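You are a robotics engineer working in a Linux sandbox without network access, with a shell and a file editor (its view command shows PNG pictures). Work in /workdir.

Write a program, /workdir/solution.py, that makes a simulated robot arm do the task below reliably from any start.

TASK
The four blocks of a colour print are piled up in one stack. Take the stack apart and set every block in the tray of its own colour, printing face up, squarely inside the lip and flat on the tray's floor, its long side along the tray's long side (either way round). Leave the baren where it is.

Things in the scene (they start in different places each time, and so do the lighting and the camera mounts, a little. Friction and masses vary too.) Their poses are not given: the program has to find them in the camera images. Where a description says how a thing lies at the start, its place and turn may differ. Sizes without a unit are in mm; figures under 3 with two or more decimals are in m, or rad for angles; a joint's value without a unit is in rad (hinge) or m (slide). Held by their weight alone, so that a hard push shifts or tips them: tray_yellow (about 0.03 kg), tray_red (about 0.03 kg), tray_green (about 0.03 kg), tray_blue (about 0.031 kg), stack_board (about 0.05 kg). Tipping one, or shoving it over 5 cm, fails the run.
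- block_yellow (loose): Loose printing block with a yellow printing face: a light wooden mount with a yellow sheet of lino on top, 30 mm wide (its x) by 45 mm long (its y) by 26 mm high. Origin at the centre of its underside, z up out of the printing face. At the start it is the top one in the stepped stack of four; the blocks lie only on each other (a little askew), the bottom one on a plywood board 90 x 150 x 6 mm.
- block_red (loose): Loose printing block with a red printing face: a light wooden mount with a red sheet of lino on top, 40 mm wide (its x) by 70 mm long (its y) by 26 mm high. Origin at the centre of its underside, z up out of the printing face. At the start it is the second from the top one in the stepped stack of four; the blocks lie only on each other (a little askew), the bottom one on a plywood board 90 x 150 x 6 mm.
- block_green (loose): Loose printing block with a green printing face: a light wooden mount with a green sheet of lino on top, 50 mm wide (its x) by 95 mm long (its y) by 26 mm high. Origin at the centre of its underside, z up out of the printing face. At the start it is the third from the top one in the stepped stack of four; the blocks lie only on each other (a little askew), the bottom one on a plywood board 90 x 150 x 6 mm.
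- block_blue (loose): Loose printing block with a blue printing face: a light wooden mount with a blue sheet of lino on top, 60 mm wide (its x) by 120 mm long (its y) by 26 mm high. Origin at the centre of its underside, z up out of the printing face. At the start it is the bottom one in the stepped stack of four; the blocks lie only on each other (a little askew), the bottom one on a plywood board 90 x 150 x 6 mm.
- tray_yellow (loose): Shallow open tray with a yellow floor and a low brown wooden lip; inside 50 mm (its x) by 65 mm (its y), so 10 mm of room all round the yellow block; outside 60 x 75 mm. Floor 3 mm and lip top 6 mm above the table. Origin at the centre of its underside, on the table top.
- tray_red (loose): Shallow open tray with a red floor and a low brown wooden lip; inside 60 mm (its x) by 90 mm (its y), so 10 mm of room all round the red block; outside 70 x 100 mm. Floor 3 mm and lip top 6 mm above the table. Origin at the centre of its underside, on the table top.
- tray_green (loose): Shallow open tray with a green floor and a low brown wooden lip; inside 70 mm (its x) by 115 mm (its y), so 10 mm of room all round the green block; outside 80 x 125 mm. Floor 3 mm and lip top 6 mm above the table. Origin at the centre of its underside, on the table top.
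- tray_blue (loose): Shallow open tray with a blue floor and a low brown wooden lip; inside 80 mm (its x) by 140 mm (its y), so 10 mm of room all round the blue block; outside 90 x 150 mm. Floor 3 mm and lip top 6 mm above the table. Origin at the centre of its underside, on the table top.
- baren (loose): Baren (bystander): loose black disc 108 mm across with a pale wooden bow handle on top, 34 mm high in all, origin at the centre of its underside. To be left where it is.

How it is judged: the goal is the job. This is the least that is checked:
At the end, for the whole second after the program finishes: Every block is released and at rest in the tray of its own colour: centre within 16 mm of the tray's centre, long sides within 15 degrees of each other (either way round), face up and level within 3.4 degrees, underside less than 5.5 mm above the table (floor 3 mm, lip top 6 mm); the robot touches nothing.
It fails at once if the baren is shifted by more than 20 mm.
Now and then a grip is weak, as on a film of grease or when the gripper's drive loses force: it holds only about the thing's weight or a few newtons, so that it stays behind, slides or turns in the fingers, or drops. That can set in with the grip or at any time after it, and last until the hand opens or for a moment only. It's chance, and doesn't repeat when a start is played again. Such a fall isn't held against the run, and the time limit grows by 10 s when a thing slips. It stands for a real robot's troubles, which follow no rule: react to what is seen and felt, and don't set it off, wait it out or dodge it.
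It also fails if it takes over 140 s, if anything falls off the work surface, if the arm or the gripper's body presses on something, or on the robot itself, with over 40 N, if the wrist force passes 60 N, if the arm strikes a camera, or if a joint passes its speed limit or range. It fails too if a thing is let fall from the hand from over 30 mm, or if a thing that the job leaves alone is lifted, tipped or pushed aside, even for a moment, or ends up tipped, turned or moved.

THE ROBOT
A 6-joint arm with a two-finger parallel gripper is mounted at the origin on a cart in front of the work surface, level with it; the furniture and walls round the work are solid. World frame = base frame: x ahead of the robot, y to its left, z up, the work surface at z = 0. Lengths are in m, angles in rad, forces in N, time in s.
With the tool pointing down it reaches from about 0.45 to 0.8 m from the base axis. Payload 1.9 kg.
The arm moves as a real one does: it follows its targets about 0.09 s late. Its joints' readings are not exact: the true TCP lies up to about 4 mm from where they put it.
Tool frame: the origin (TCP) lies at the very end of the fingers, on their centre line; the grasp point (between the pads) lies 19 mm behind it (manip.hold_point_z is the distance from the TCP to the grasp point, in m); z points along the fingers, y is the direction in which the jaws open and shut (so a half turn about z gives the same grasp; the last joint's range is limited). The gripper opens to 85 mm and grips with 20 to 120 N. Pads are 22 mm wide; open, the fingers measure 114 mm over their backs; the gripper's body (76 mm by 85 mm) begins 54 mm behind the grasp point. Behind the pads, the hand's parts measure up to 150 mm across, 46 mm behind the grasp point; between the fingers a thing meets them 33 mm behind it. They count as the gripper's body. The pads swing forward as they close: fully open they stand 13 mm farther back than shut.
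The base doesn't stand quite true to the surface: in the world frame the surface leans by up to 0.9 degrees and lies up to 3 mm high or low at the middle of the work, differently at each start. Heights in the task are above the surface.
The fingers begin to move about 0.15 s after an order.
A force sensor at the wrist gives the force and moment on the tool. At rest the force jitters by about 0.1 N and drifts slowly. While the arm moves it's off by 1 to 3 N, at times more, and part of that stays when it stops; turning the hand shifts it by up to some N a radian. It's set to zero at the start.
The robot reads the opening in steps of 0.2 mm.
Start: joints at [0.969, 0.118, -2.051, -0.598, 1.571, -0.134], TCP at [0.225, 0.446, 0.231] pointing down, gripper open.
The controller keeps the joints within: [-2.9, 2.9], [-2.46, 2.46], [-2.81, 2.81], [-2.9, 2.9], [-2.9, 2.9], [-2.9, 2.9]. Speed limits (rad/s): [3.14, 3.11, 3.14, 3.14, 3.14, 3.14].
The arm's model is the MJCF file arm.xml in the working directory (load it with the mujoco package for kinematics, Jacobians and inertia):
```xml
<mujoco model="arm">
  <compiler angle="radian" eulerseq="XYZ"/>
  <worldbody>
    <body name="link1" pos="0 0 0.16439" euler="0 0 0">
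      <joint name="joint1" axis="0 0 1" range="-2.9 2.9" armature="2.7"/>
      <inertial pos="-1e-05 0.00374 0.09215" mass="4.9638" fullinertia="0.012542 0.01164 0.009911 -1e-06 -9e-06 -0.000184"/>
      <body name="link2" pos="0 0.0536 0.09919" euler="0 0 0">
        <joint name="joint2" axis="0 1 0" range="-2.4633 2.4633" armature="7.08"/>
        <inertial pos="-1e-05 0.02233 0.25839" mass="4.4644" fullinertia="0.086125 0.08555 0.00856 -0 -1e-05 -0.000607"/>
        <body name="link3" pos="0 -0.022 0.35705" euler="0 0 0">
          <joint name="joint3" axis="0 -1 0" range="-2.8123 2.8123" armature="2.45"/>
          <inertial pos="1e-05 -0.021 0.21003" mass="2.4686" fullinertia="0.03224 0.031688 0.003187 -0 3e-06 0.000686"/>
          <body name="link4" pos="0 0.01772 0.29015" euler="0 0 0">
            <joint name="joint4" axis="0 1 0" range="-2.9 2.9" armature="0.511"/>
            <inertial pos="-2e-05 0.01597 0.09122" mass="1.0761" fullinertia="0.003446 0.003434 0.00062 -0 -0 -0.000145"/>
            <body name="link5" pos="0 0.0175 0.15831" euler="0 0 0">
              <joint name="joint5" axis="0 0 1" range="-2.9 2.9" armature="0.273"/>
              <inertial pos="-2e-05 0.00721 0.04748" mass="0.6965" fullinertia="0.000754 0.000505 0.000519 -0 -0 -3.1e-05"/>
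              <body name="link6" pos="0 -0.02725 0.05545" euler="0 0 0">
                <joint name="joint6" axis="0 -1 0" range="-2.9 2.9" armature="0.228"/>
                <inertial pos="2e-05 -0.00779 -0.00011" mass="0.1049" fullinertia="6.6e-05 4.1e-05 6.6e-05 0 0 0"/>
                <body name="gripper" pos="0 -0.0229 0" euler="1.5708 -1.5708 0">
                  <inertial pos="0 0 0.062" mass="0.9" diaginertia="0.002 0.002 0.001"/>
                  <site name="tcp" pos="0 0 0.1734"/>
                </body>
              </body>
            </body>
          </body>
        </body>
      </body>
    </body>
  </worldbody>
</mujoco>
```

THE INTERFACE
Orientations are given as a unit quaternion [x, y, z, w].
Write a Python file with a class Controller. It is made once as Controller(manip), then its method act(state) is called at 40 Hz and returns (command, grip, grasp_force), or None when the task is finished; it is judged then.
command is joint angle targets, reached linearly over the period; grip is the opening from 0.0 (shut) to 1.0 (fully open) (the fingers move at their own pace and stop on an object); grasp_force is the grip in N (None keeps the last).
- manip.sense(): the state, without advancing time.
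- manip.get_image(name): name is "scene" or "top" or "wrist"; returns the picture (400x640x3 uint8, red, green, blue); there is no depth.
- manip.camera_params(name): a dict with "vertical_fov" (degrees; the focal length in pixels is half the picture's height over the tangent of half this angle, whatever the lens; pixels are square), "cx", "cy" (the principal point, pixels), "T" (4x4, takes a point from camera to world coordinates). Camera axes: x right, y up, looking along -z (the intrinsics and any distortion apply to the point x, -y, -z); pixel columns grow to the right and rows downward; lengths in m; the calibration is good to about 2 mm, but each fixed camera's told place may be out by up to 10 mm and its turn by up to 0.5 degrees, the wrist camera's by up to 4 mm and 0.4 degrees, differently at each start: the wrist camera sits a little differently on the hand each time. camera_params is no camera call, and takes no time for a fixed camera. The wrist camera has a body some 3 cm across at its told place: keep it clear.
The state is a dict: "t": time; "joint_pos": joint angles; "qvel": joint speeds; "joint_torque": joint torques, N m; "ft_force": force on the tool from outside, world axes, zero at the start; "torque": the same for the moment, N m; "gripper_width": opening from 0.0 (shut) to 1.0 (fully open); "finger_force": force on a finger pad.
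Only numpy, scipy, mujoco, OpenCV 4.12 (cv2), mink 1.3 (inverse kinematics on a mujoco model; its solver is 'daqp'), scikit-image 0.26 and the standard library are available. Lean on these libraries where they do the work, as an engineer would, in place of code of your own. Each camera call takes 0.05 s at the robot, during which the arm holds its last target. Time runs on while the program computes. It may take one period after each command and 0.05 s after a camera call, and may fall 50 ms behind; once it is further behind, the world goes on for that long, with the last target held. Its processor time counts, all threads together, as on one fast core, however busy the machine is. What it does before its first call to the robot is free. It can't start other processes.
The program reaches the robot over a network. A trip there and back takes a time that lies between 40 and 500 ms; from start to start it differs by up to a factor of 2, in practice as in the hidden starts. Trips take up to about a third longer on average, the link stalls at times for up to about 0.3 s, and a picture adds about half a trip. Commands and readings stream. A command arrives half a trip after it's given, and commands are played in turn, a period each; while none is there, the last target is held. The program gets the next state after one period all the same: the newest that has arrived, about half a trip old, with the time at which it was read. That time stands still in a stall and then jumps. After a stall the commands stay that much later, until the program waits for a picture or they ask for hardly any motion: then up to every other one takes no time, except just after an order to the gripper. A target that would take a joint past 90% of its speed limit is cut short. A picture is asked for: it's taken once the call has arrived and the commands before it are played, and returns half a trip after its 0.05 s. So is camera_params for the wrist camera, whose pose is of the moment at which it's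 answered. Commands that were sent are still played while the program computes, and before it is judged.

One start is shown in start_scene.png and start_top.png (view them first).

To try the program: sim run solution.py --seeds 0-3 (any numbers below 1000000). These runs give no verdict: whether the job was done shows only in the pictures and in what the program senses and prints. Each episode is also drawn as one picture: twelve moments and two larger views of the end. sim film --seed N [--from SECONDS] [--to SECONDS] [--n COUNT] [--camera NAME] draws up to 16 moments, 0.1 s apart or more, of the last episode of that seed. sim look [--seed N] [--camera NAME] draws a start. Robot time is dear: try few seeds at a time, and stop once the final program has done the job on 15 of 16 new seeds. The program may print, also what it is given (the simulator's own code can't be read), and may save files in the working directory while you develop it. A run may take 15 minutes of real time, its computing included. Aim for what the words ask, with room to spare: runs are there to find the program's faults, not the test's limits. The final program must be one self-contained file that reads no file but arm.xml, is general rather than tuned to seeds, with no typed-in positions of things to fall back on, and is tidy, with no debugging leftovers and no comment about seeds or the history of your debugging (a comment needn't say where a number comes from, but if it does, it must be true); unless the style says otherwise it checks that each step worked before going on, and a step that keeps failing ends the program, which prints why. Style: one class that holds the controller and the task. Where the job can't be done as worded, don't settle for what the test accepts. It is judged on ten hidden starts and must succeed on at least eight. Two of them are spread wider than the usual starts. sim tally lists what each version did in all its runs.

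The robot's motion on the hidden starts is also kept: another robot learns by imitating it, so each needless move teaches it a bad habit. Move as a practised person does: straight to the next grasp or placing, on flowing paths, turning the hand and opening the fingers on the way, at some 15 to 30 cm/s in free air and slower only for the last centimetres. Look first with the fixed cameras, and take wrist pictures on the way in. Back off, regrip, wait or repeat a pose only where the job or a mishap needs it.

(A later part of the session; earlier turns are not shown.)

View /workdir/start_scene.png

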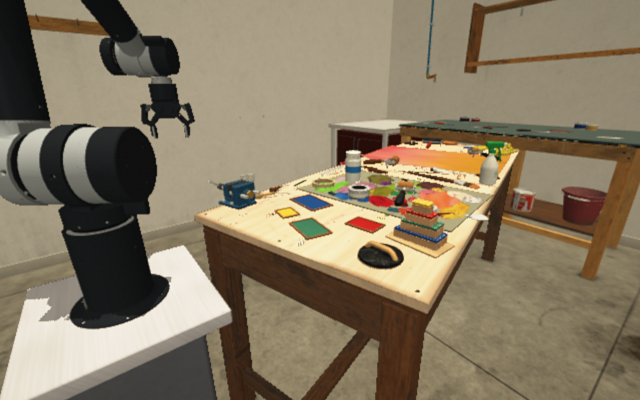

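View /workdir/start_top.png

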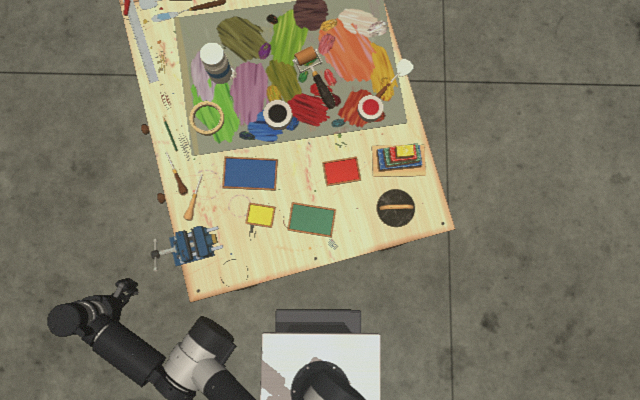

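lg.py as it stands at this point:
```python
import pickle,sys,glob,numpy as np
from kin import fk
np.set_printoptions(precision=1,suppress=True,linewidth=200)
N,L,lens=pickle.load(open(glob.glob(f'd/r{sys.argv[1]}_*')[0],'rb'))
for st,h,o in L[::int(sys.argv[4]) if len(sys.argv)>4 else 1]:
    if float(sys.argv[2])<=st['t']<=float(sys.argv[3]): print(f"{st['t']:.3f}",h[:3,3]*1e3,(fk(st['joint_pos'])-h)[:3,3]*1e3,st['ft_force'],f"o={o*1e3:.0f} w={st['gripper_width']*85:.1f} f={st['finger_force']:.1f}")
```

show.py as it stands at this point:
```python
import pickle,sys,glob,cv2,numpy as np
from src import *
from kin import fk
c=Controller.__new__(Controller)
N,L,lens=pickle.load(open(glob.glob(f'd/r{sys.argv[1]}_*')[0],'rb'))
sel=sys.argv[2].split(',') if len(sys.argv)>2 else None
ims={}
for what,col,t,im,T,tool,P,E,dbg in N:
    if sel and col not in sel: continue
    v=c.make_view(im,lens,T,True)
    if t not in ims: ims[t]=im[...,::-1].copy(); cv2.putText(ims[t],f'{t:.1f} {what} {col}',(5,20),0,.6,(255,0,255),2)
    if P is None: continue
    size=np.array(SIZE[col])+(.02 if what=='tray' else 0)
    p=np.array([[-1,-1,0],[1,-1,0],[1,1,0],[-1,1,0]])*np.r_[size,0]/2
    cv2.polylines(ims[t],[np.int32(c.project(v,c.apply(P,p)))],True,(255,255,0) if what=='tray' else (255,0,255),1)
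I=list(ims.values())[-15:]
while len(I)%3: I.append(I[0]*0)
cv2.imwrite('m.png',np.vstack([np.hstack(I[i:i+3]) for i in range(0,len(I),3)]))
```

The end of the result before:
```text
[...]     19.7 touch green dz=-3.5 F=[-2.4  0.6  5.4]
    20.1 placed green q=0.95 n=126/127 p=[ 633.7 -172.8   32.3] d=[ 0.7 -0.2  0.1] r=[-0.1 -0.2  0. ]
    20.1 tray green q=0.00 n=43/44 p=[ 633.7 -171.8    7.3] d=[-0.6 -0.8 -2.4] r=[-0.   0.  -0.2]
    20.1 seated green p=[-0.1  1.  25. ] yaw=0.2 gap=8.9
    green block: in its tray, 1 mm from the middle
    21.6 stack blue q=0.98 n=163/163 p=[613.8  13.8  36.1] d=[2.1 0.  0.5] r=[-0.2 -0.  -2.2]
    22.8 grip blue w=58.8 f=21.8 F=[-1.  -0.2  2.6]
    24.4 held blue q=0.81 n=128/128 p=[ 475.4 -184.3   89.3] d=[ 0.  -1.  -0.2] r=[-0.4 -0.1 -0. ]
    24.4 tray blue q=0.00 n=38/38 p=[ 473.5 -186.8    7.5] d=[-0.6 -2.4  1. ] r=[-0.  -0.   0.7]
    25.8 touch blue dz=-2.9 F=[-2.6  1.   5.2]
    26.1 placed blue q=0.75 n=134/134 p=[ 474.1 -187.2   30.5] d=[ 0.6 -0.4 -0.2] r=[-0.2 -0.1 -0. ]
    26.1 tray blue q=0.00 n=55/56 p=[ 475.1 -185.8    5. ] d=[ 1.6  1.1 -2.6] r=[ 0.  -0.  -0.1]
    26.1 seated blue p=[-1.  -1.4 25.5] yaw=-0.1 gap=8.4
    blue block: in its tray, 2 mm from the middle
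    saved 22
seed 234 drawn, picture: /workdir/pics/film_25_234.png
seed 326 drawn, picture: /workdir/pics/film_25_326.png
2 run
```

```bash
cd /workdir && python lg.py 23 17.9 20.2 2; python show.py 23 green
```

View /workdir/pics/film_25_234.png

View /workdir/m.png

```text
18.008 [397.7 294.8  69.9] [-0.  -0.1  0.5] [-0.2 -0.1 -0.2] o=0 w=49.1 f=21.0
18.058 [397.3 295.3  68.2] [ 0.4 -0.6  2.1] [-0.2 -0.1 -0.1] o=0 w=49.1 f=21.0
18.108 [396.6 296.3  65. ] [ 1.2 -1.5  5.3] [-0.3 -0.  -0.1] o=0 w=49.1 f=21.0
18.158 [395.7 297.3  60.8] [ 1.9 -2.7  8.9] [-0.3 -0.5  0.4] o=0 w=49.1 f=21.0
18.208 [394.9 298.3  56.5] [ 2.3 -3.7 11.7] [ 0.2 -0.7 -0.1] o=0 w=49.1 f=21.0
18.258 [394.4 299.   52.1] [ 3.1 -3.4 14.1] [-0.3 -0.5 -0. ] o=0 w=49.1 f=21.0
18.308 [394.  299.4  47.6] [ 3.5 -2.4 15.5] [ 0.4 -0.2 -0.3] o=0 w=49.1 f=21.0
18.358 [393.9 299.5  43.1] [ 3.3 -1.2 15.7] [-0.4  0.6 -0.5] o=0 w=49.1 f=21.0
18.408 [393.8 299.6  38.6] [ 2.6 -0.4 15.4] [-0.2  0.1 -0.2] o=0 w=49.1 f=21.0
18.458 [393.8 299.7  34.1] [ 2.   0.  15.1] [-0.  -0.3 -0.5] o=0 w=49.1 f=21.0
18.508 [393.8 300.1  29.7] [ 1.6 -0.  14.8] [ 0.1 -0.4  0.1] o=0 w=49.1 f=21.0
18.558 [393.6 301.1  26. ] [ 1.6 -1.  13.9] [-0.1 -0.4  0. ] o=0 w=49.1 f=21.0
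18.608 [393.2 303.4  23.8] [ 1.7 -3.2 11.4] [-0.6 -0.4 -0.2] o=0 w=49.1 f=21.0
18.658 [392.5 307.   23.2] [ 1.6 -6.7  7.3] [-0.6 -0.2 -0.1] o=0 w=49.1 f=21.0
18.708 [391.9 310.5  23.1] [ 1.  -9.9  2.7] [-0.2 -1.2 -0.8] o=0 w=49.1 f=21.0
18.750 [391.5 312.5  22.6] [  0.1 -10.9   0.1] [-0.5 -1.2 -0.9] o=0 w=49.1 f=21.0
18.808 [391.4 313.2  20.8] [-0.5 -8.5  0.1] [-0.7  0.3 -1.5] o=0 w=49.1 f=21.0
18.858 [391.4 313.3  18.6] [ 0.  -4.8  3.2] [-0.1  0.5 -0.2] o=0 w=49.1 f=21.0
18.908 [391.4 313.3  17.4] [ 0.7 -1.9  5.5] [-0.4  0.4 -3.8] o=0 w=49.1 f=21.5
18.958 [391.4 313.3  16.7] [ 0.7 -0.4  6.3] [-0.   0.2 -3.1] o=0 w=49.1 f=21.8
19.008 [391.4 313.3  16.1] [0.1 0.2 5.2] [-0.5  0.2  0.1] o=0 w=49.1 f=22.2
19.058 [391.4 313.4  15.5] [-0.3  0.2  3.6] [ 0.2 -0.2 -0.4] o=0 w=49.1 f=22.2
19.108 [391.4 313.4  14.9] [-0.5  0.1  2.4] [ 0.4 -0.1 -1.1] o=0 w=49.1 f=22.2
19.158 [391.4 313.4  16.9] [-0.   0.3  0. ] [-2.  -1.1  9.4] o=55 w=49.1 f=23.2
19.208 [391.4 313.4  16.9] [ 0.5  0.6 -0. ] [-2.8 -1.4 12.8] o=55 w=49.1 f=23.5
19.258 [391.4 313.4  16.9] [ 0.9  0.9 -0. ] [-2.9 -1.6 15.2] o=55 w=49.1 f=23.7
19.308 [391.4 313.4  16.9] [ 1.   0.9 -0. ] [-2.3 -1.5 12.2] o=55 w=49.1 f=23.5
19.358 [391.4 313.4  16.9] [ 1.  1. -0.] [-2.3 -1.5 12.3] o=55 w=49.1 f=23.5
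19.408 [391.4 313.4  16.9] [ 0.8  0.9 -0.3] [-0.2 -0.3  0.9] o=55 w=52.7 f=0.0
19.950 [391.4 313.4  17.4] [ 0.5  0.7 -0.2] [-0.4 -0.1  0.7] o=55 w=55.1 f=0.0
20.000 [391.4 313.4  19.2] [ 0.5  0.7 -1.9] [-0.2 -0.2  0.6] o=55 w=55.1 f=0.0
20.050 [391.4 313.3  23. ] [ 0.5  0.7 -5.8] [-0.3 -0.2  0.4] o=55 w=55.1 f=0.0
20.100 [391.4 313.2  29.2] [  0.3   0.7 -11.7] [-0.  -0.2  0.4] o=55 w=55.1 f=0.0
20.150 [391.5 312.6  37.5] [ -0.2   1.  -19.2] [-0.4 -0.1 -0.8] o=55 w=55.1 f=0.0
20.200 [391.7 311.   46.9] [ -0.9   2.3 -26. ] [-0.3  0.  -0.9] o=85 w=55.1 f=0.0
```

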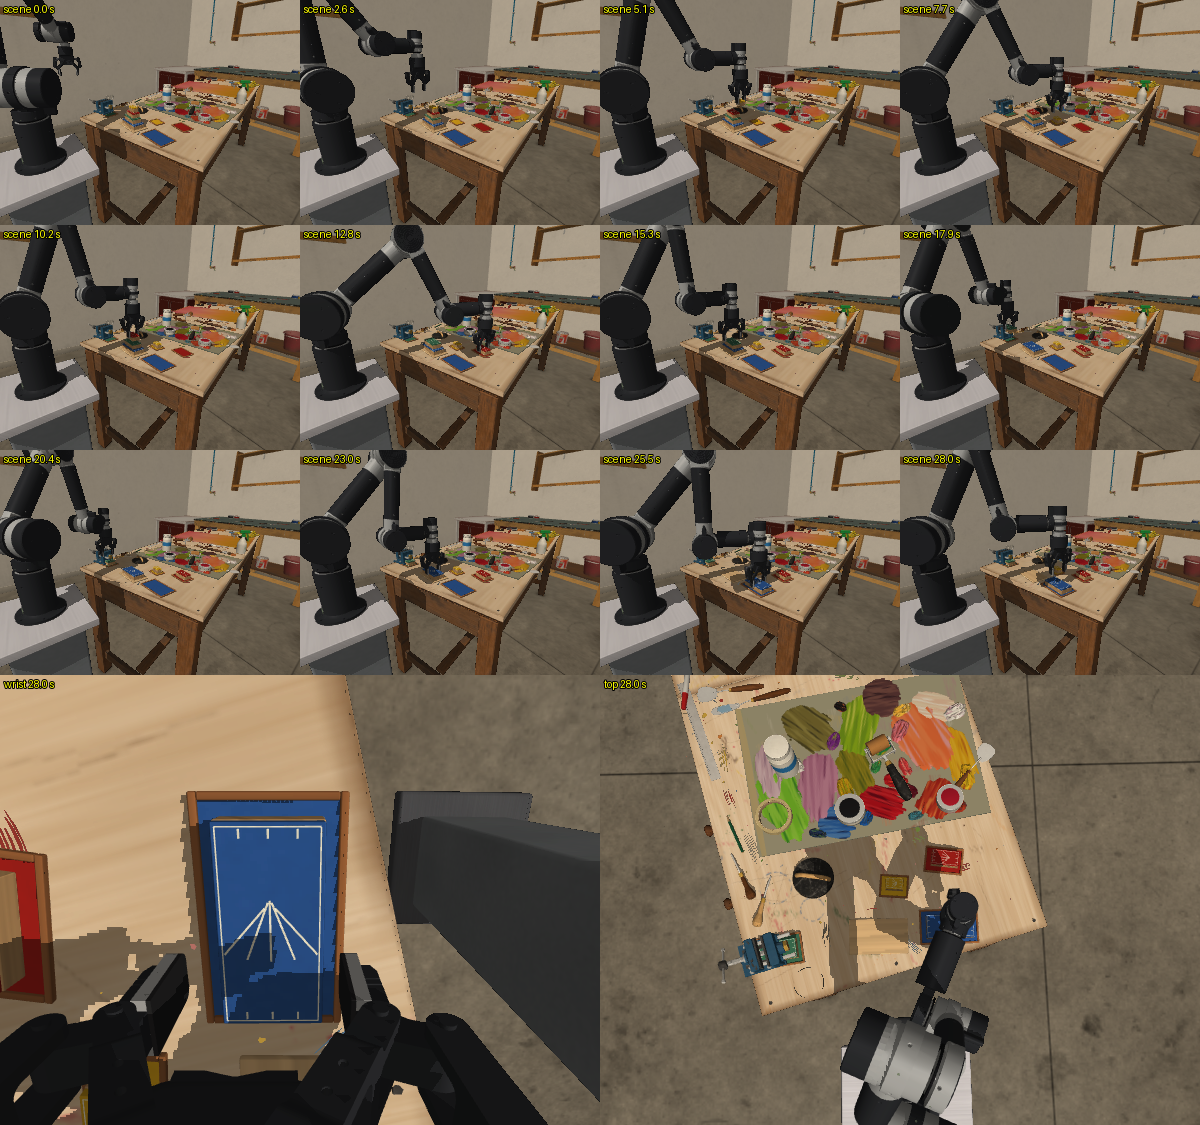

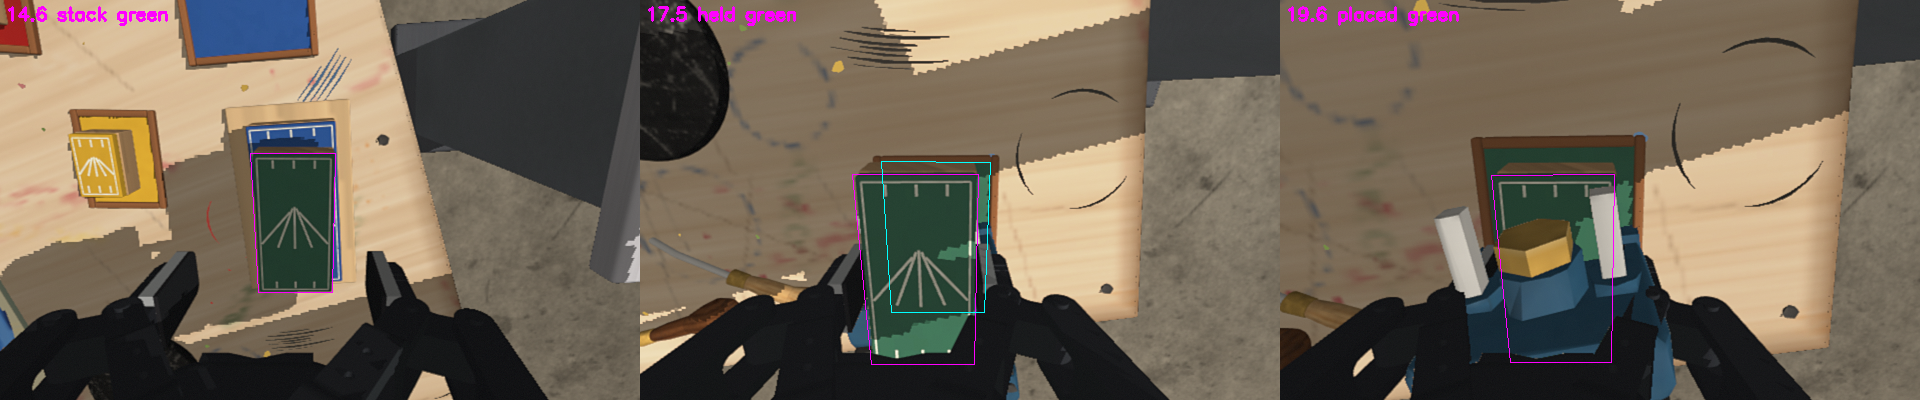

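```bash
cd /workdir && awk 'length>112{print FILENAME": "FNR": "length}' solution.py; grep -n -i 'dbg\|note\|seed\|debug' solution.py; for c in $(grep -o '^[A-Z_]\+ =' solution.py | cut -d' ' -f1); do n=$(grep -c "\b$c\b" solution.py); [ $n -lt 2 ] && echo unused $c; done; for f in $(grep -o '    def [a-z_]*' solution.py | awk '{print $2}'); do n=$(grep -c "\b$f\b" solution.py); [ $n -lt 2 ] && echo unused $f; done; python -m pyflakes solution.py 2>&1 | head; sed -n 205,275p solution.py
```

```bash
cd /workdir && sim run solution.py --seeds 1000-1003
```

```text
solution.py: 974: 116
unused __init__
unused act
        def slipped():
            if self.state["finger_force"] > 1.0:
                self.blocks[colour] = self.tool_pose(self.state["joint_pos"]) @ self.held
            if self.lost():
                self.open_for(self.span)
            return self.lost()
        return "it slipped out of the fingers" if (yield from self.move(via, hover, stop=slipped)) else None

    def set_down(self, colour):
        """Lower the held block to the tray's floor and let go; returns what went wrong, if anything."""
        hover = self.hand
        for _ in range(TRIES):
            view = self.wrist_view()
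            if self.lost():
                return "it slipped out of the fingers"
            seen = self.measure_held(view, colour)
            self.measure_tray(view, colour)
            down = self.held_release_pose(colour)
            rest = self.state["ft_force"]
            stopped = yield from self.lower(down, self.stand_off(colour))
            # If nothing stopped the hand, the floor has pushed the block up in a weak grip.
            self.blocks[colour] = (self.hand if stopped else down) @ self.held
            if self.lost():
                return "it slipped out of the fingers"
            push = self.trays[colour][:3, :3].T @ np.subtract(self.state["ft_force"], rest)
            above = self.hand[2, 3] - down[2, 3]
            if above < 0.005 or (above < GRIP_DEPTH and push[2] > np.hypot(*push[:2])):
                self.opening = self.width() + RELEASE_GAP
                yield from self.wait(1.0, lambda: self.width() > self.opening - RELEASE_GAP / 2)
                placed = self.check_placed(colour, presumed=seen and above < 0.005)
                return None if placed else "it does not lie properly in its tray"
            print(f"{colour} block: it struck something on the way down")
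            give_way = ROOM / 2 * push[:2] / max(np.linalg.norm(push[:2]), TOUCH_FORCE)
            self.aim[colour] = np.clip(self.aim[colour] + give_way, -0.6 * ROOM, 0.6 * ROOM)
            yield from self.move([], hover)
        raise RuntimeError(f"something blocks the way down into the {colour} tray")

    def stand_off(self, colour):
        """The step to the clear side of a tray that is partly covered; zero for any other."""
        aim = self.aim[colour]
        return STAND_OFF * self.trays[colour][:3, :2] @ aim / max(np.linalg.norm(aim), 1e-6)

    def lower(self, down, aside):
        """Go down until the floor is felt or something goes wrong; False if nothing was felt.

        From aside, the block closes in only just above the lip. With a slack grip the hand goes
        gently, lest the fingers shut and strike a fallen block.
        """
        bumped, touched = self.force_guard(BUMP_FORCE), self.touch_guard(down)
        beyond, slow = self.raised(down, -0.008), (0.011, TOUCH_SPEED)
        via = [down[:3, 3] + aside + height * UP for height in (0.04, 0.025)]
        if aside.any():
            via += [down[:3, 3] + share * aside + 0.008 * UP for share in (1.0, 0.5, 0.0, 0.0)]
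        ended = False

        def stop():
            nonlocal ended
            ended = touched() or bumped() or self.lost()
            return ended

        if not self.slack():
            early = yield from self.move(via, beyond, WARY_SPEED if aside.any() else SPEED, slow,
                                         lambda: stop() or self.slack(), brake=False)
            if ended or not early:
                return ended
        via = [point for point in via if point[2] < self.hand[2, 3]]
        return (yield from self.move(via, beyond, WARY_SPEED / 2, slow, stop, brake=False))

    def measure_held(self, view, colour):
        """Update the block's pose in the hand, where it may have slid or turned; True if seen."""
        tool = view["tool"]
```

```text
seed 1000: ran (28.51 s, 1.02 s of it while the program computed)
  peaks (forces smoothed over 0.04 s; joint_speed as a share of its limit): {'wrist_N': 12.15, 'joint_speed': 0.43}
  printed:
    yellow block: in its tray, 3 mm from the middle
    red block: in its tray, 2 mm from the middle
    green block: in its tray, 1 mm from the middle
    blue block: in its tray, 1 mm from the middle
seed 1001: ran (29.41 s, 0.45 s of it while the program computed)
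  peaks (forces smoothed over 0.04 s; joint_speed as a share of its limit): {'wrist_N': 17.72, 'joint_speed': 0.4}
  printed:
    yellow block: in its tray, 2 mm from the middle
    red block: in its tray, 2 mm from the middle
    green block: in its tray, 1 mm from the middle
    blue block: in its tray, 1 mm from the middle
seed 1002: ran (27.62 s, 0.35 s of it while the program computed)
  peaks (forces smoothed over 0.04 s; joint_speed as a share of its limit): {'wrist_N': 20.64, 'joint_speed': 0.3}
  printed:
    yellow block: in its tray, 2 mm from the middle
    red block: in its tray, 4 mm from the middle
    green block: in its tray, 2 mm from the middle
    blue block: in its tray, 2 mm from the middle
seed 1003: ran (27.5 s, 0.5 s of it while the program computed)
  peaks (forces smoothed over 0.04 s; joint_speed as a share of its limit): {'wrist_N': 13.79, 'joint_speed': 0.35}
  printed:
    yellow block: in its tray, 2 mm from the middle
    red block: in its tray, 1 mm from the middle
    green block: in its tray, 0 mm from the middle
    blue block: in its tray, 1 mm from the middle
seed 1000 drawn, picture: /workdir/pics/film_29_1000.png
seed 1001 drawn, picture: /workdir/pics/film_29_1001.png
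seed 1002 drawn, picture: /workdir/pics/film_29_1002.png
seed 1003 drawn, picture: /workdir/pics/film_29_1003.png
4 run
```

```bash
cd /workdir && cat > ends.py <<'E'
import sys,glob,cv2,numpy as np
ims=[]
for s in sys.argv[1:]:
    f=sorted(glob.glob(f'pics/film_*_{s}.png'))[-1]; im=cv2.imread(f)[675:,600:]
    im=cv2.resize(im[110:400,90:500],None,fx=2,fy=2,interpolation=cv2.INTER_CUBIC); cv2.putText(im,s,(5,25),0,0.9,(255,0,255),2); ims.append(im)
while len(ims)%2: ims.append(ims[0]*0)
cv2.imwrite('m.png',np.vstack([np.hstack(ims[i:i+2]) for i in range(0,len(ims),2)]))
E
python ends.py 1000 1001 1002 1003
```

View /workdir/m.png

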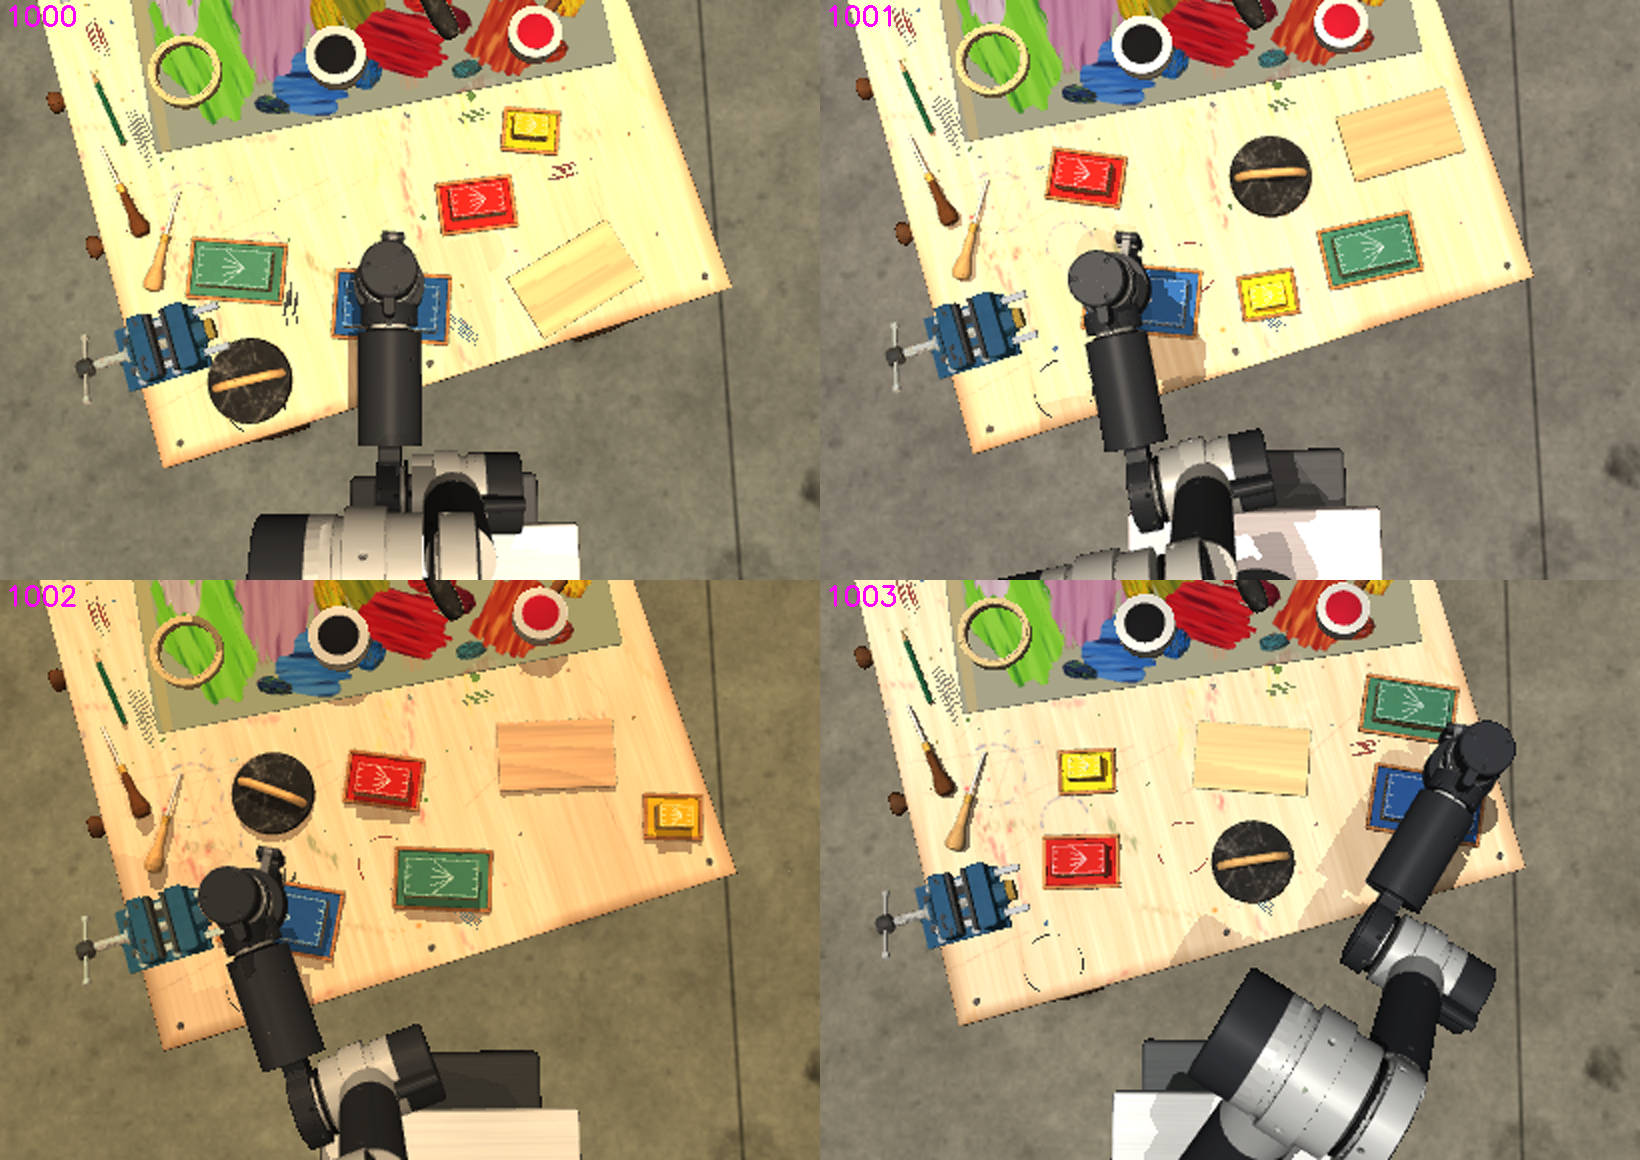

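```bash
cd /workdir && sim run solution.py --seeds 1004-1009 && python ends.py 1004 1005 1006 1007 1008 1009
```

```text
seed 1004: ran (26.82 s, 0.57 s of it while the program computed)
  peaks (forces smoothed over 0.04 s; joint_speed as a share of its limit): {'wrist_N': 15.57, 'joint_speed': 0.41}
  printed:
    yellow block: in its tray, 0 mm from the middle
    red block: in its tray, 1 mm from the middle
    green block: in its tray, 2 mm from the middle
    blue block: in its tray, 1 mm from the middle
seed 1005: ran (27.5 s, 0.62 s of it while the program computed)
  peaks (forces smoothed over 0.04 s; joint_speed as a share of its limit): {'wrist_N': 14.68, 'joint_speed': 0.41}
  printed:
    yellow block: in its tray, 3 mm from the middle
    red block: in its tray, 1 mm from the middle
    green block: in its tray, 1 mm from the middle
    blue block: in its tray, 1 mm from the middle
seed 1006: ran (29.67 s, 0.91 s of it while the program computed)
  peaks (forces smoothed over 0.04 s; joint_speed as a share of its limit): {'wrist_N': 17.26, 'joint_speed': 0.42}
  printed:
    yellow block: in its tray, 2 mm from the middle
    red block: in its tray, 3 mm from the middle
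    green block: in its tray, 3 mm from the middle
    blue block: in its tray, 2 mm from the middle
seed 1007: ran (33.81 s, 1.02 s of it while the program computed)
  peaks (forces smoothed over 0.04 s; joint_speed as a share of its limit): {'wrist_N': 10.33, 'joint_speed': 0.36}
  printed:
    yellow block: in its tray, 2 mm from the middle
    red block: it slipped out of the fingers
    red block: in its tray, 2 mm from the middle
    green block: in its tray, 1 mm from the middle
    blue block: in its tray, 1 mm from the middle
seed 1008: ran (26.87 s, 0.38 s of it while the program computed)
  peaks (forces smoothed over 0.04 s; joint_speed as a share of its limit): {'wrist_N': 13.77, 'joint_speed': 0.38}
  printed:
    yellow block: in its tray, 2 mm from the middle
    red block: in its tray, 1 mm from the middle
    green block: in its tray, 2 mm from the middle
    blue block: in its tray, 3 mm from the middle
seed 1009: ran (28.07 s, 0.62 s of it while the program computed)
  peaks (forces smoothed over 0.04 s; joint_speed as a share of its limit): {'wrist_N': 13.02, 'joint_speed': 0.31}
  printed:
    yellow block: in its tray, 3 mm from the middle
    red block: in its tray, 1 mm from the middle
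    green block: in its tray, 2 mm from the middle
    blue block: in its tray, 1 mm from the middle
seed 1004 drawn, picture: /workdir/pics/film_35_1004.png
seed 1005 drawn, picture: /workdir/pics/film_35_1005.png
seed 1006 drawn, picture: /workdir/pics/film_35_1006.png
seed 1007 drawn, picture: /workdir/pics/film_35_1007.png
seed 1008 drawn, picture: /workdir/pics/film_35_1008.png
seed 1009 drawn, picture: /workdir/pics/film_35_1009.png
6 run
```

View /workdir/m.png

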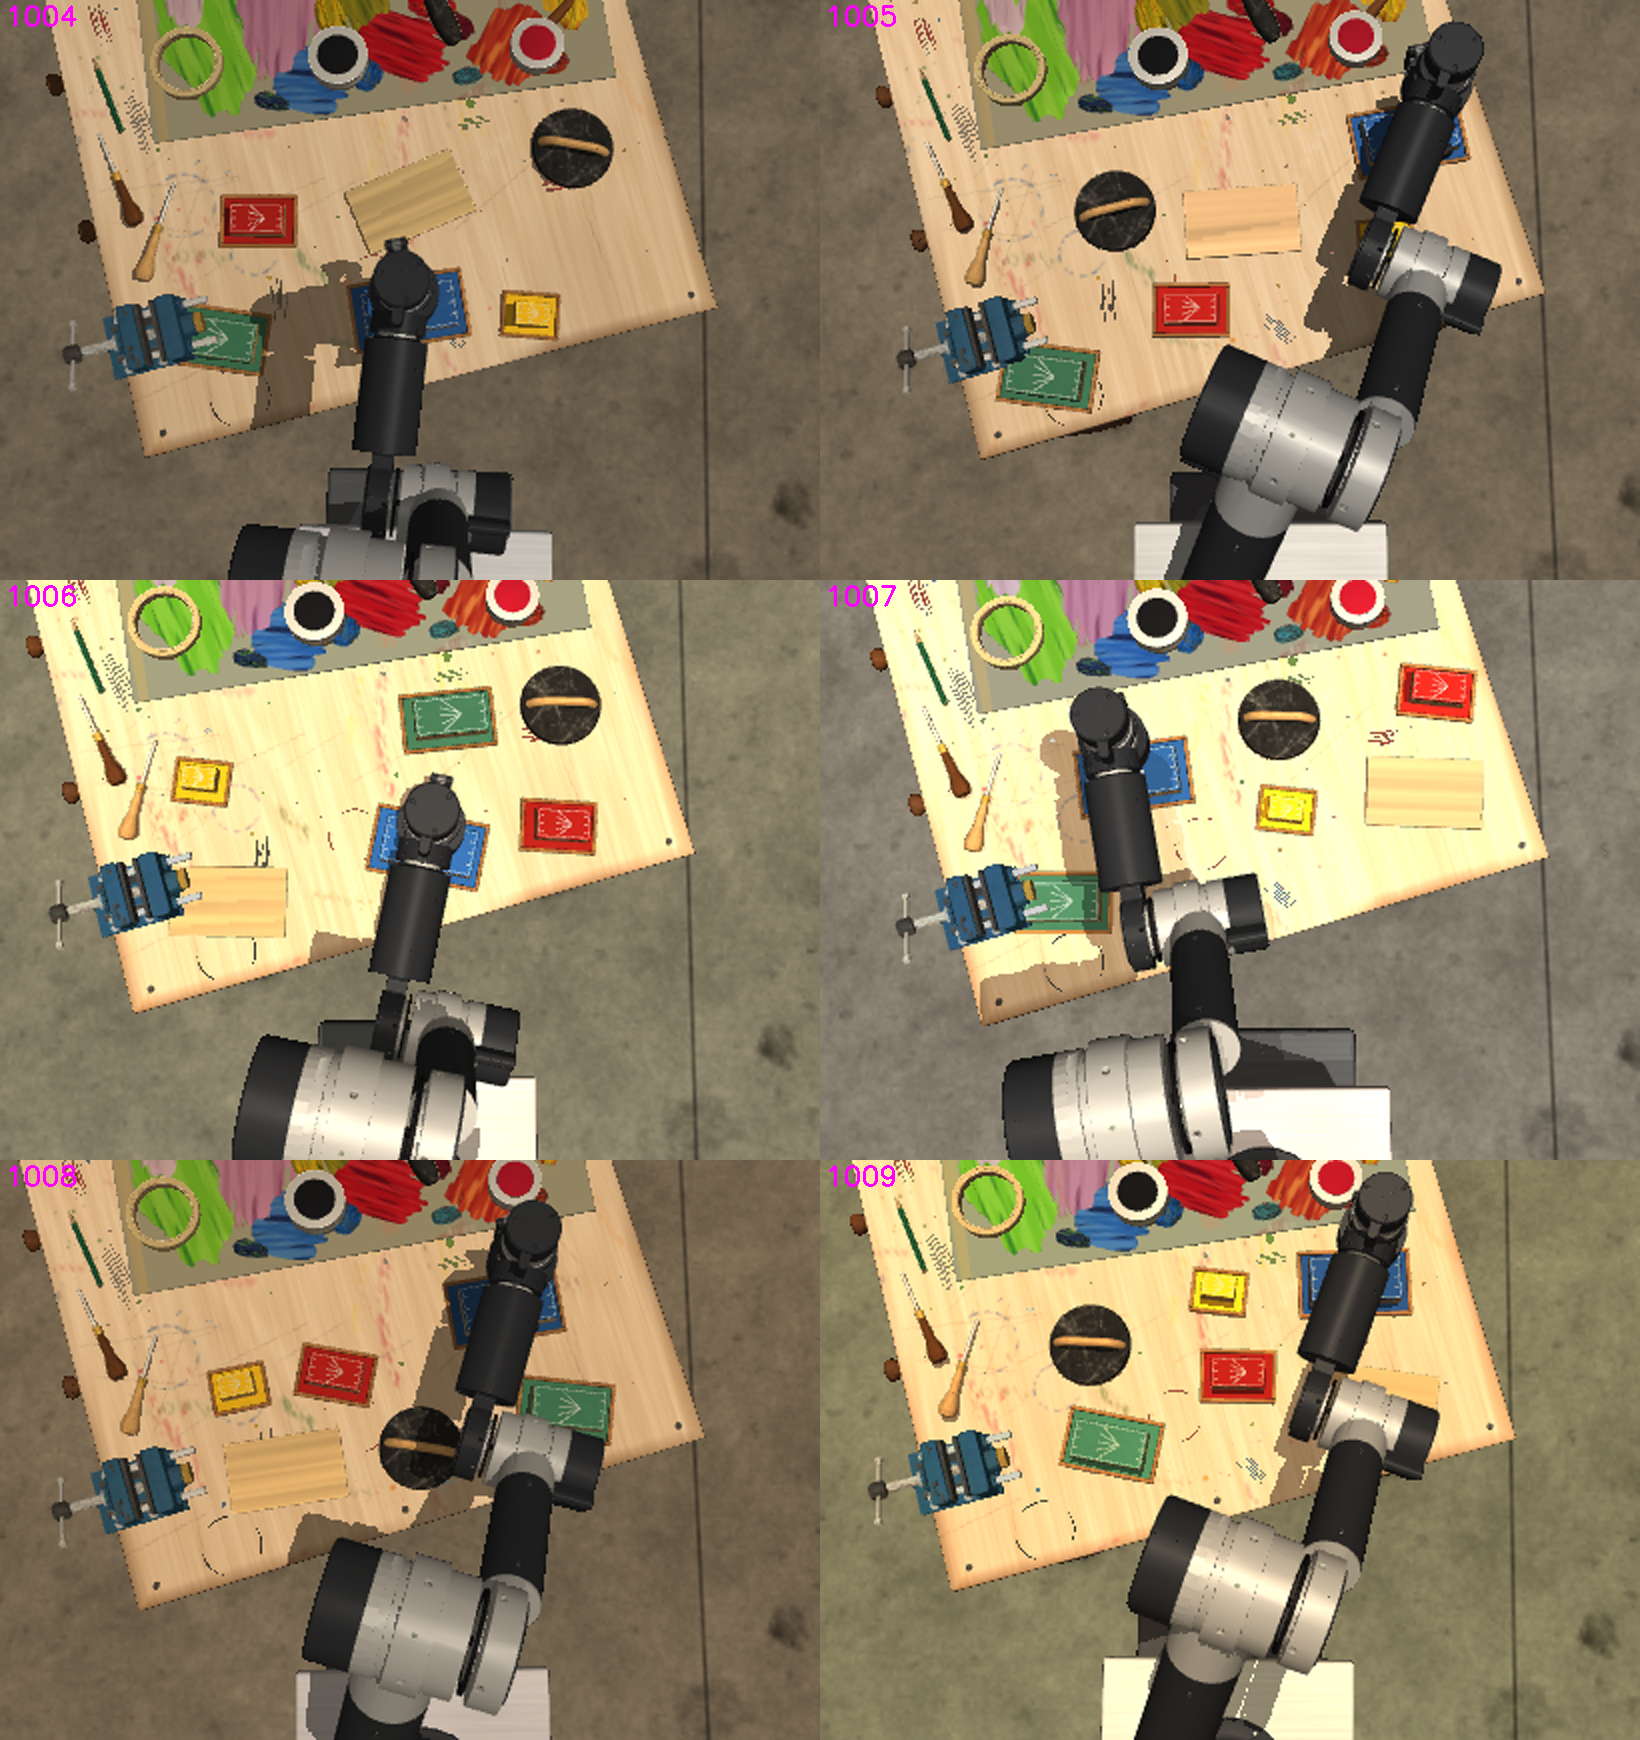

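```bash
cd /workdir && sim run solution.py --seeds 1010-1015 && python ends.py 1010 1011 1012 1013 1014 1015; sim tally | tail -4
```

View /workdir/m.png

```text
seed 1010: ran (32.86 s, 0.6 s of it while the program computed)
  peaks (forces smoothed over 0.04 s; joint_speed as a share of its limit): {'wrist_N': 12.54, 'joint_speed': 0.4}
  printed:
    yellow block: in its tray, 1 mm from the middle
    red block: in its tray, 2 mm from the middle
    green block: in its tray, 2 mm from the middle
    blue block: it slipped out of the fingers
    blue block: in its tray, 2 mm from the middle
seed 1011: ran (28.49 s, 0.91 s of it while the program computed)
  peaks (forces smoothed over 0.04 s; joint_speed as a share of its limit): {'wrist_N': 20.66, 'joint_speed': 0.38}
  printed:
    yellow block: in its tray, 2 mm from the middle
    red block: in its tray, 1 mm from the middle
    green block: in its tray, 1 mm from the middle
    blue block: in its tray, 1 mm from the middle
seed 1012: ran (27.27 s, 0.48 s of it while the program computed)
  peaks (forces smoothed over 0.04 s; joint_speed as a share of its limit): {'wrist_N': 17.78, 'joint_speed': 0.38}
  printed:
    yellow block: in its tray, 3 mm from the middle
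    red block: in its tray, 2 mm from the middle
    green block: in its tray, 1 mm from the middle
    blue block: in its tray, 1 mm from the middle
seed 1013: ran (39.48 s, 1.18 s of it while the program computed)
  peaks (forces smoothed over 0.04 s; joint_speed as a share of its limit): {'wrist_N': 14.35, 'joint_speed': 0.42}
  printed:
    yellow block: it slipped out of the fingers
    yellow block: in its tray, 2 mm from the middle
    red block: it slipped out of the fingers
    red block: in its tray, 1 mm from the middle
    green block: in its tray, 2 mm from the middle
    blue block: in its tray, 2 mm from the middle
seed 1014: ran (26.78 s, 0.47 s of it while the program computed)
  peaks (forces smoothed over 0.04 s; joint_speed as a share of its limit): {'wrist_N': 12.54, 'joint_speed': 0.35}
  printed:
    yellow block: in its tray, 3 mm from the middle
    red block: in its tray, 2 mm from the middle
    green block: in its tray, 2 mm from the middle
    blue block: in its tray, 2 mm from the middle
seed 1015: ran (25.68 s, 0.83 s of it while the program computed)
  peaks (forces smoothed over 0.04 s; joint_speed as a share of its limit): {'wrist_N': 13.31, 'joint_speed': 0.63}
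  printed:
    yellow block: in its tray, 1 mm from the middle
    red block: in its tray, 2 mm from the middle
    green block: in its tray, 2 mm from the middle
    blue block: in its tray, 1 mm from the middle
seed 1010 drawn, picture: /workdir/pics/film_41_1010.png
seed 1011 drawn, picture: /workdir/pics/film_41_1011.png
seed 1012 drawn, picture: /workdir/pics/film_41_1012.png
seed 1013 drawn, picture: /workdir/pics/film_41_1013.png
seed 1014 drawn, picture: /workdir/pics/film_41_1014.png
seed 1015 drawn, picture: /workdir/pics/film_41_1015.png
6 run
version 11, dev.py: 2 runs, on seeds 21,49; peak wrist force 18 N, highest fall 0 mm, largest shift of a thing to be left alone 0 mm
version 12, dev.py: 3 runs, on seeds 10,234,326; peak wrist force 37 N, highest fall 3 mm, largest shift of a thing to be left alone 0 mm
version 13, dev.py: 2 runs, on seeds 234,326; peak wrist force 18 N, highest fall 0 mm, largest shift of a thing to be left alone 0 mm
version 14, solution.py as it stands: 16 runs, on seeds 1000-1015; peak wrist force 21 N, highest fall 2 mm, largest shift of a thing to be left alone 0 mm
```

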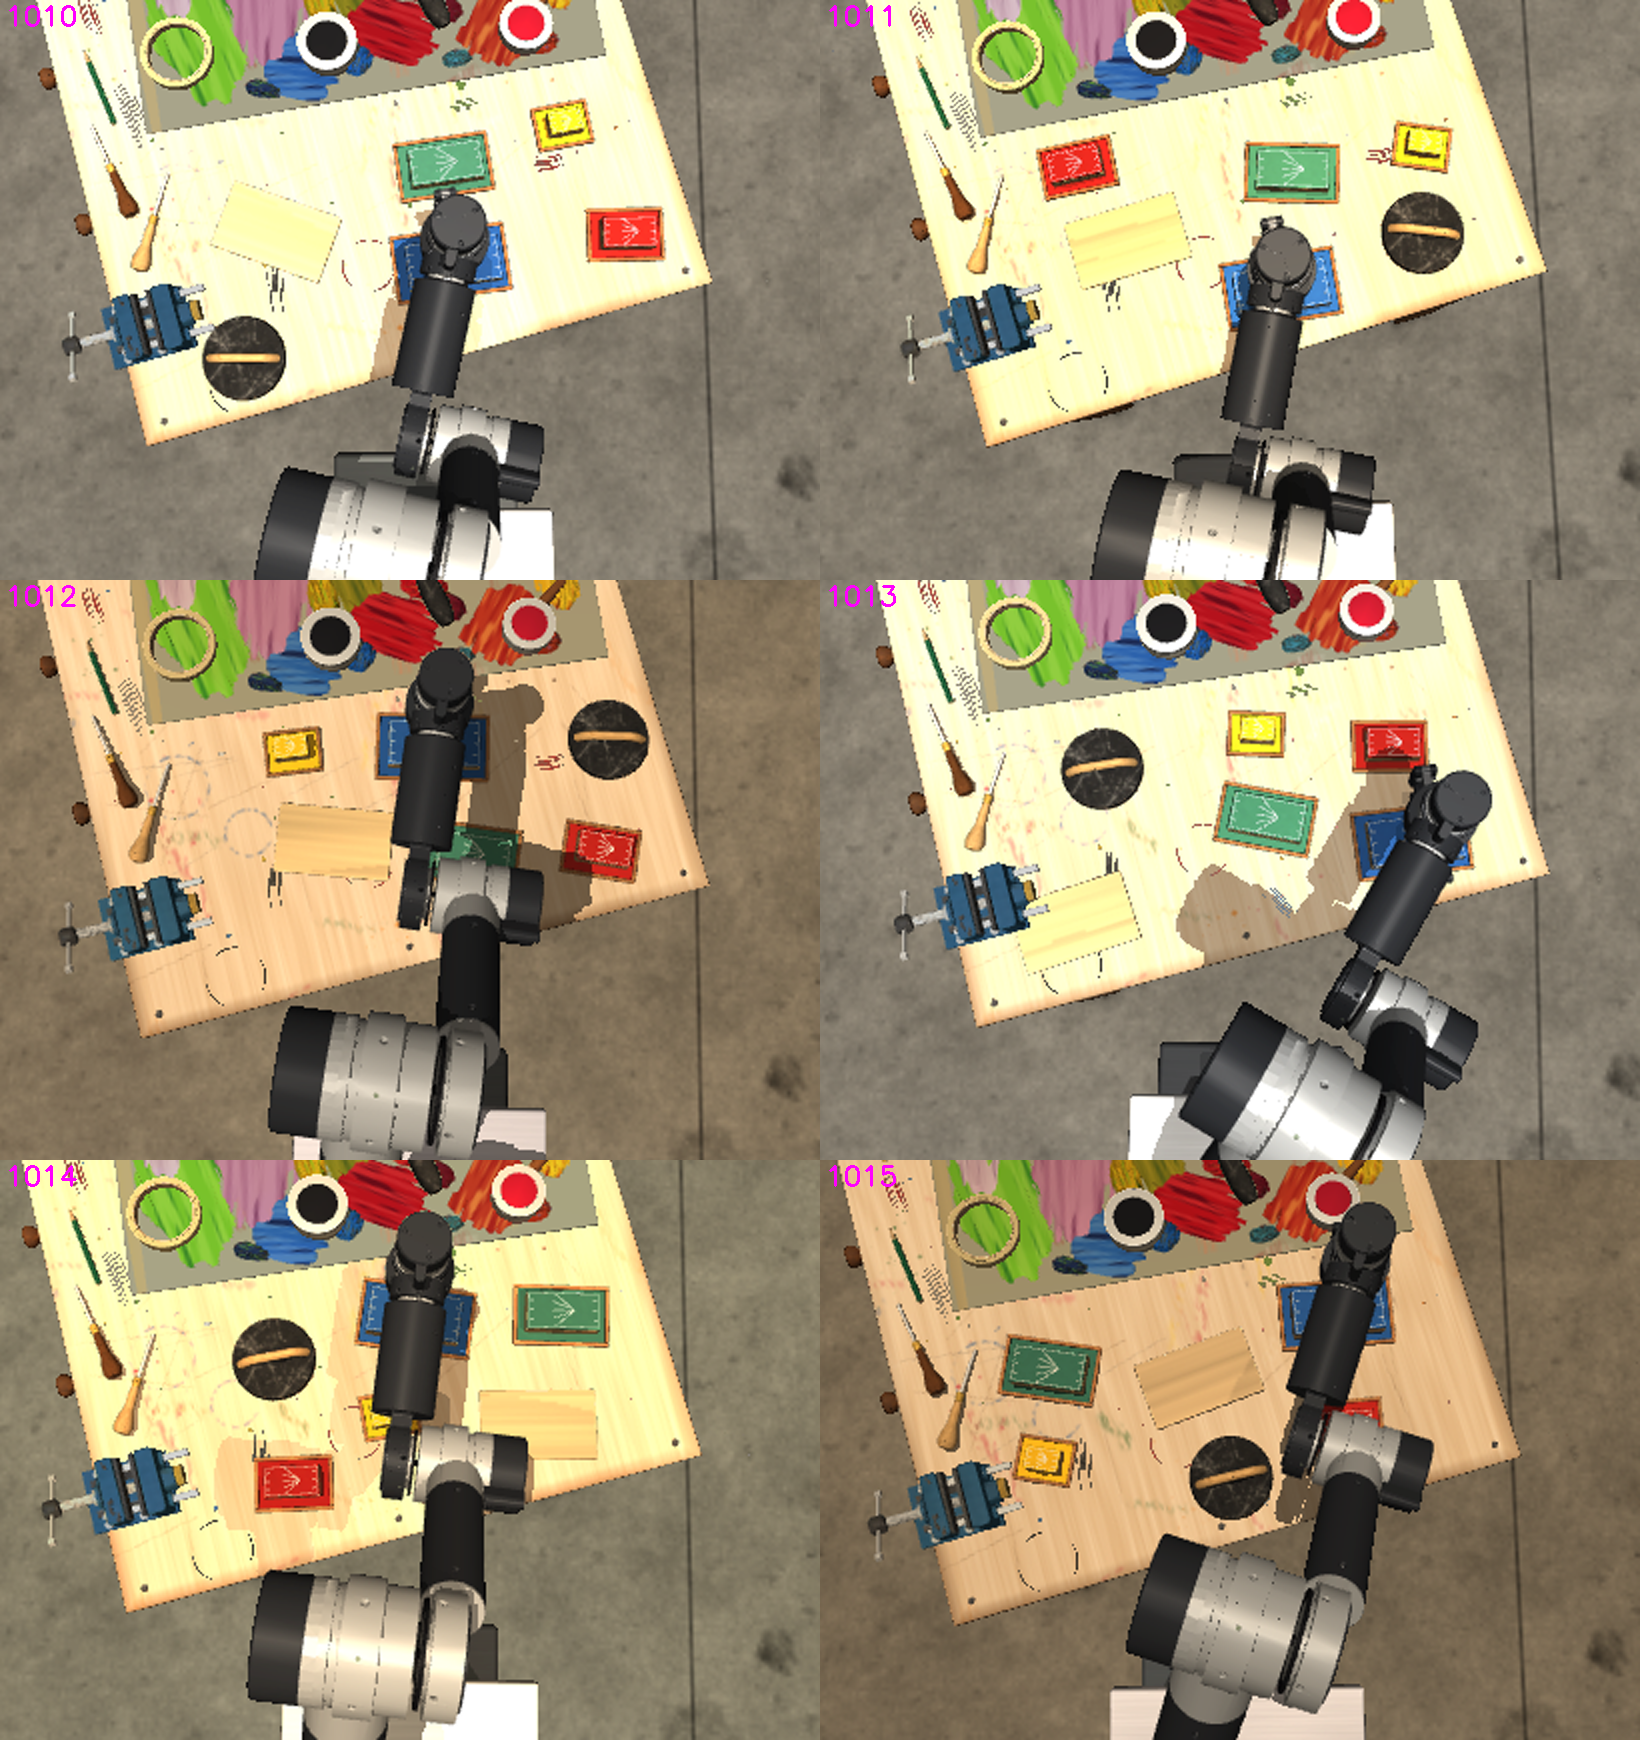

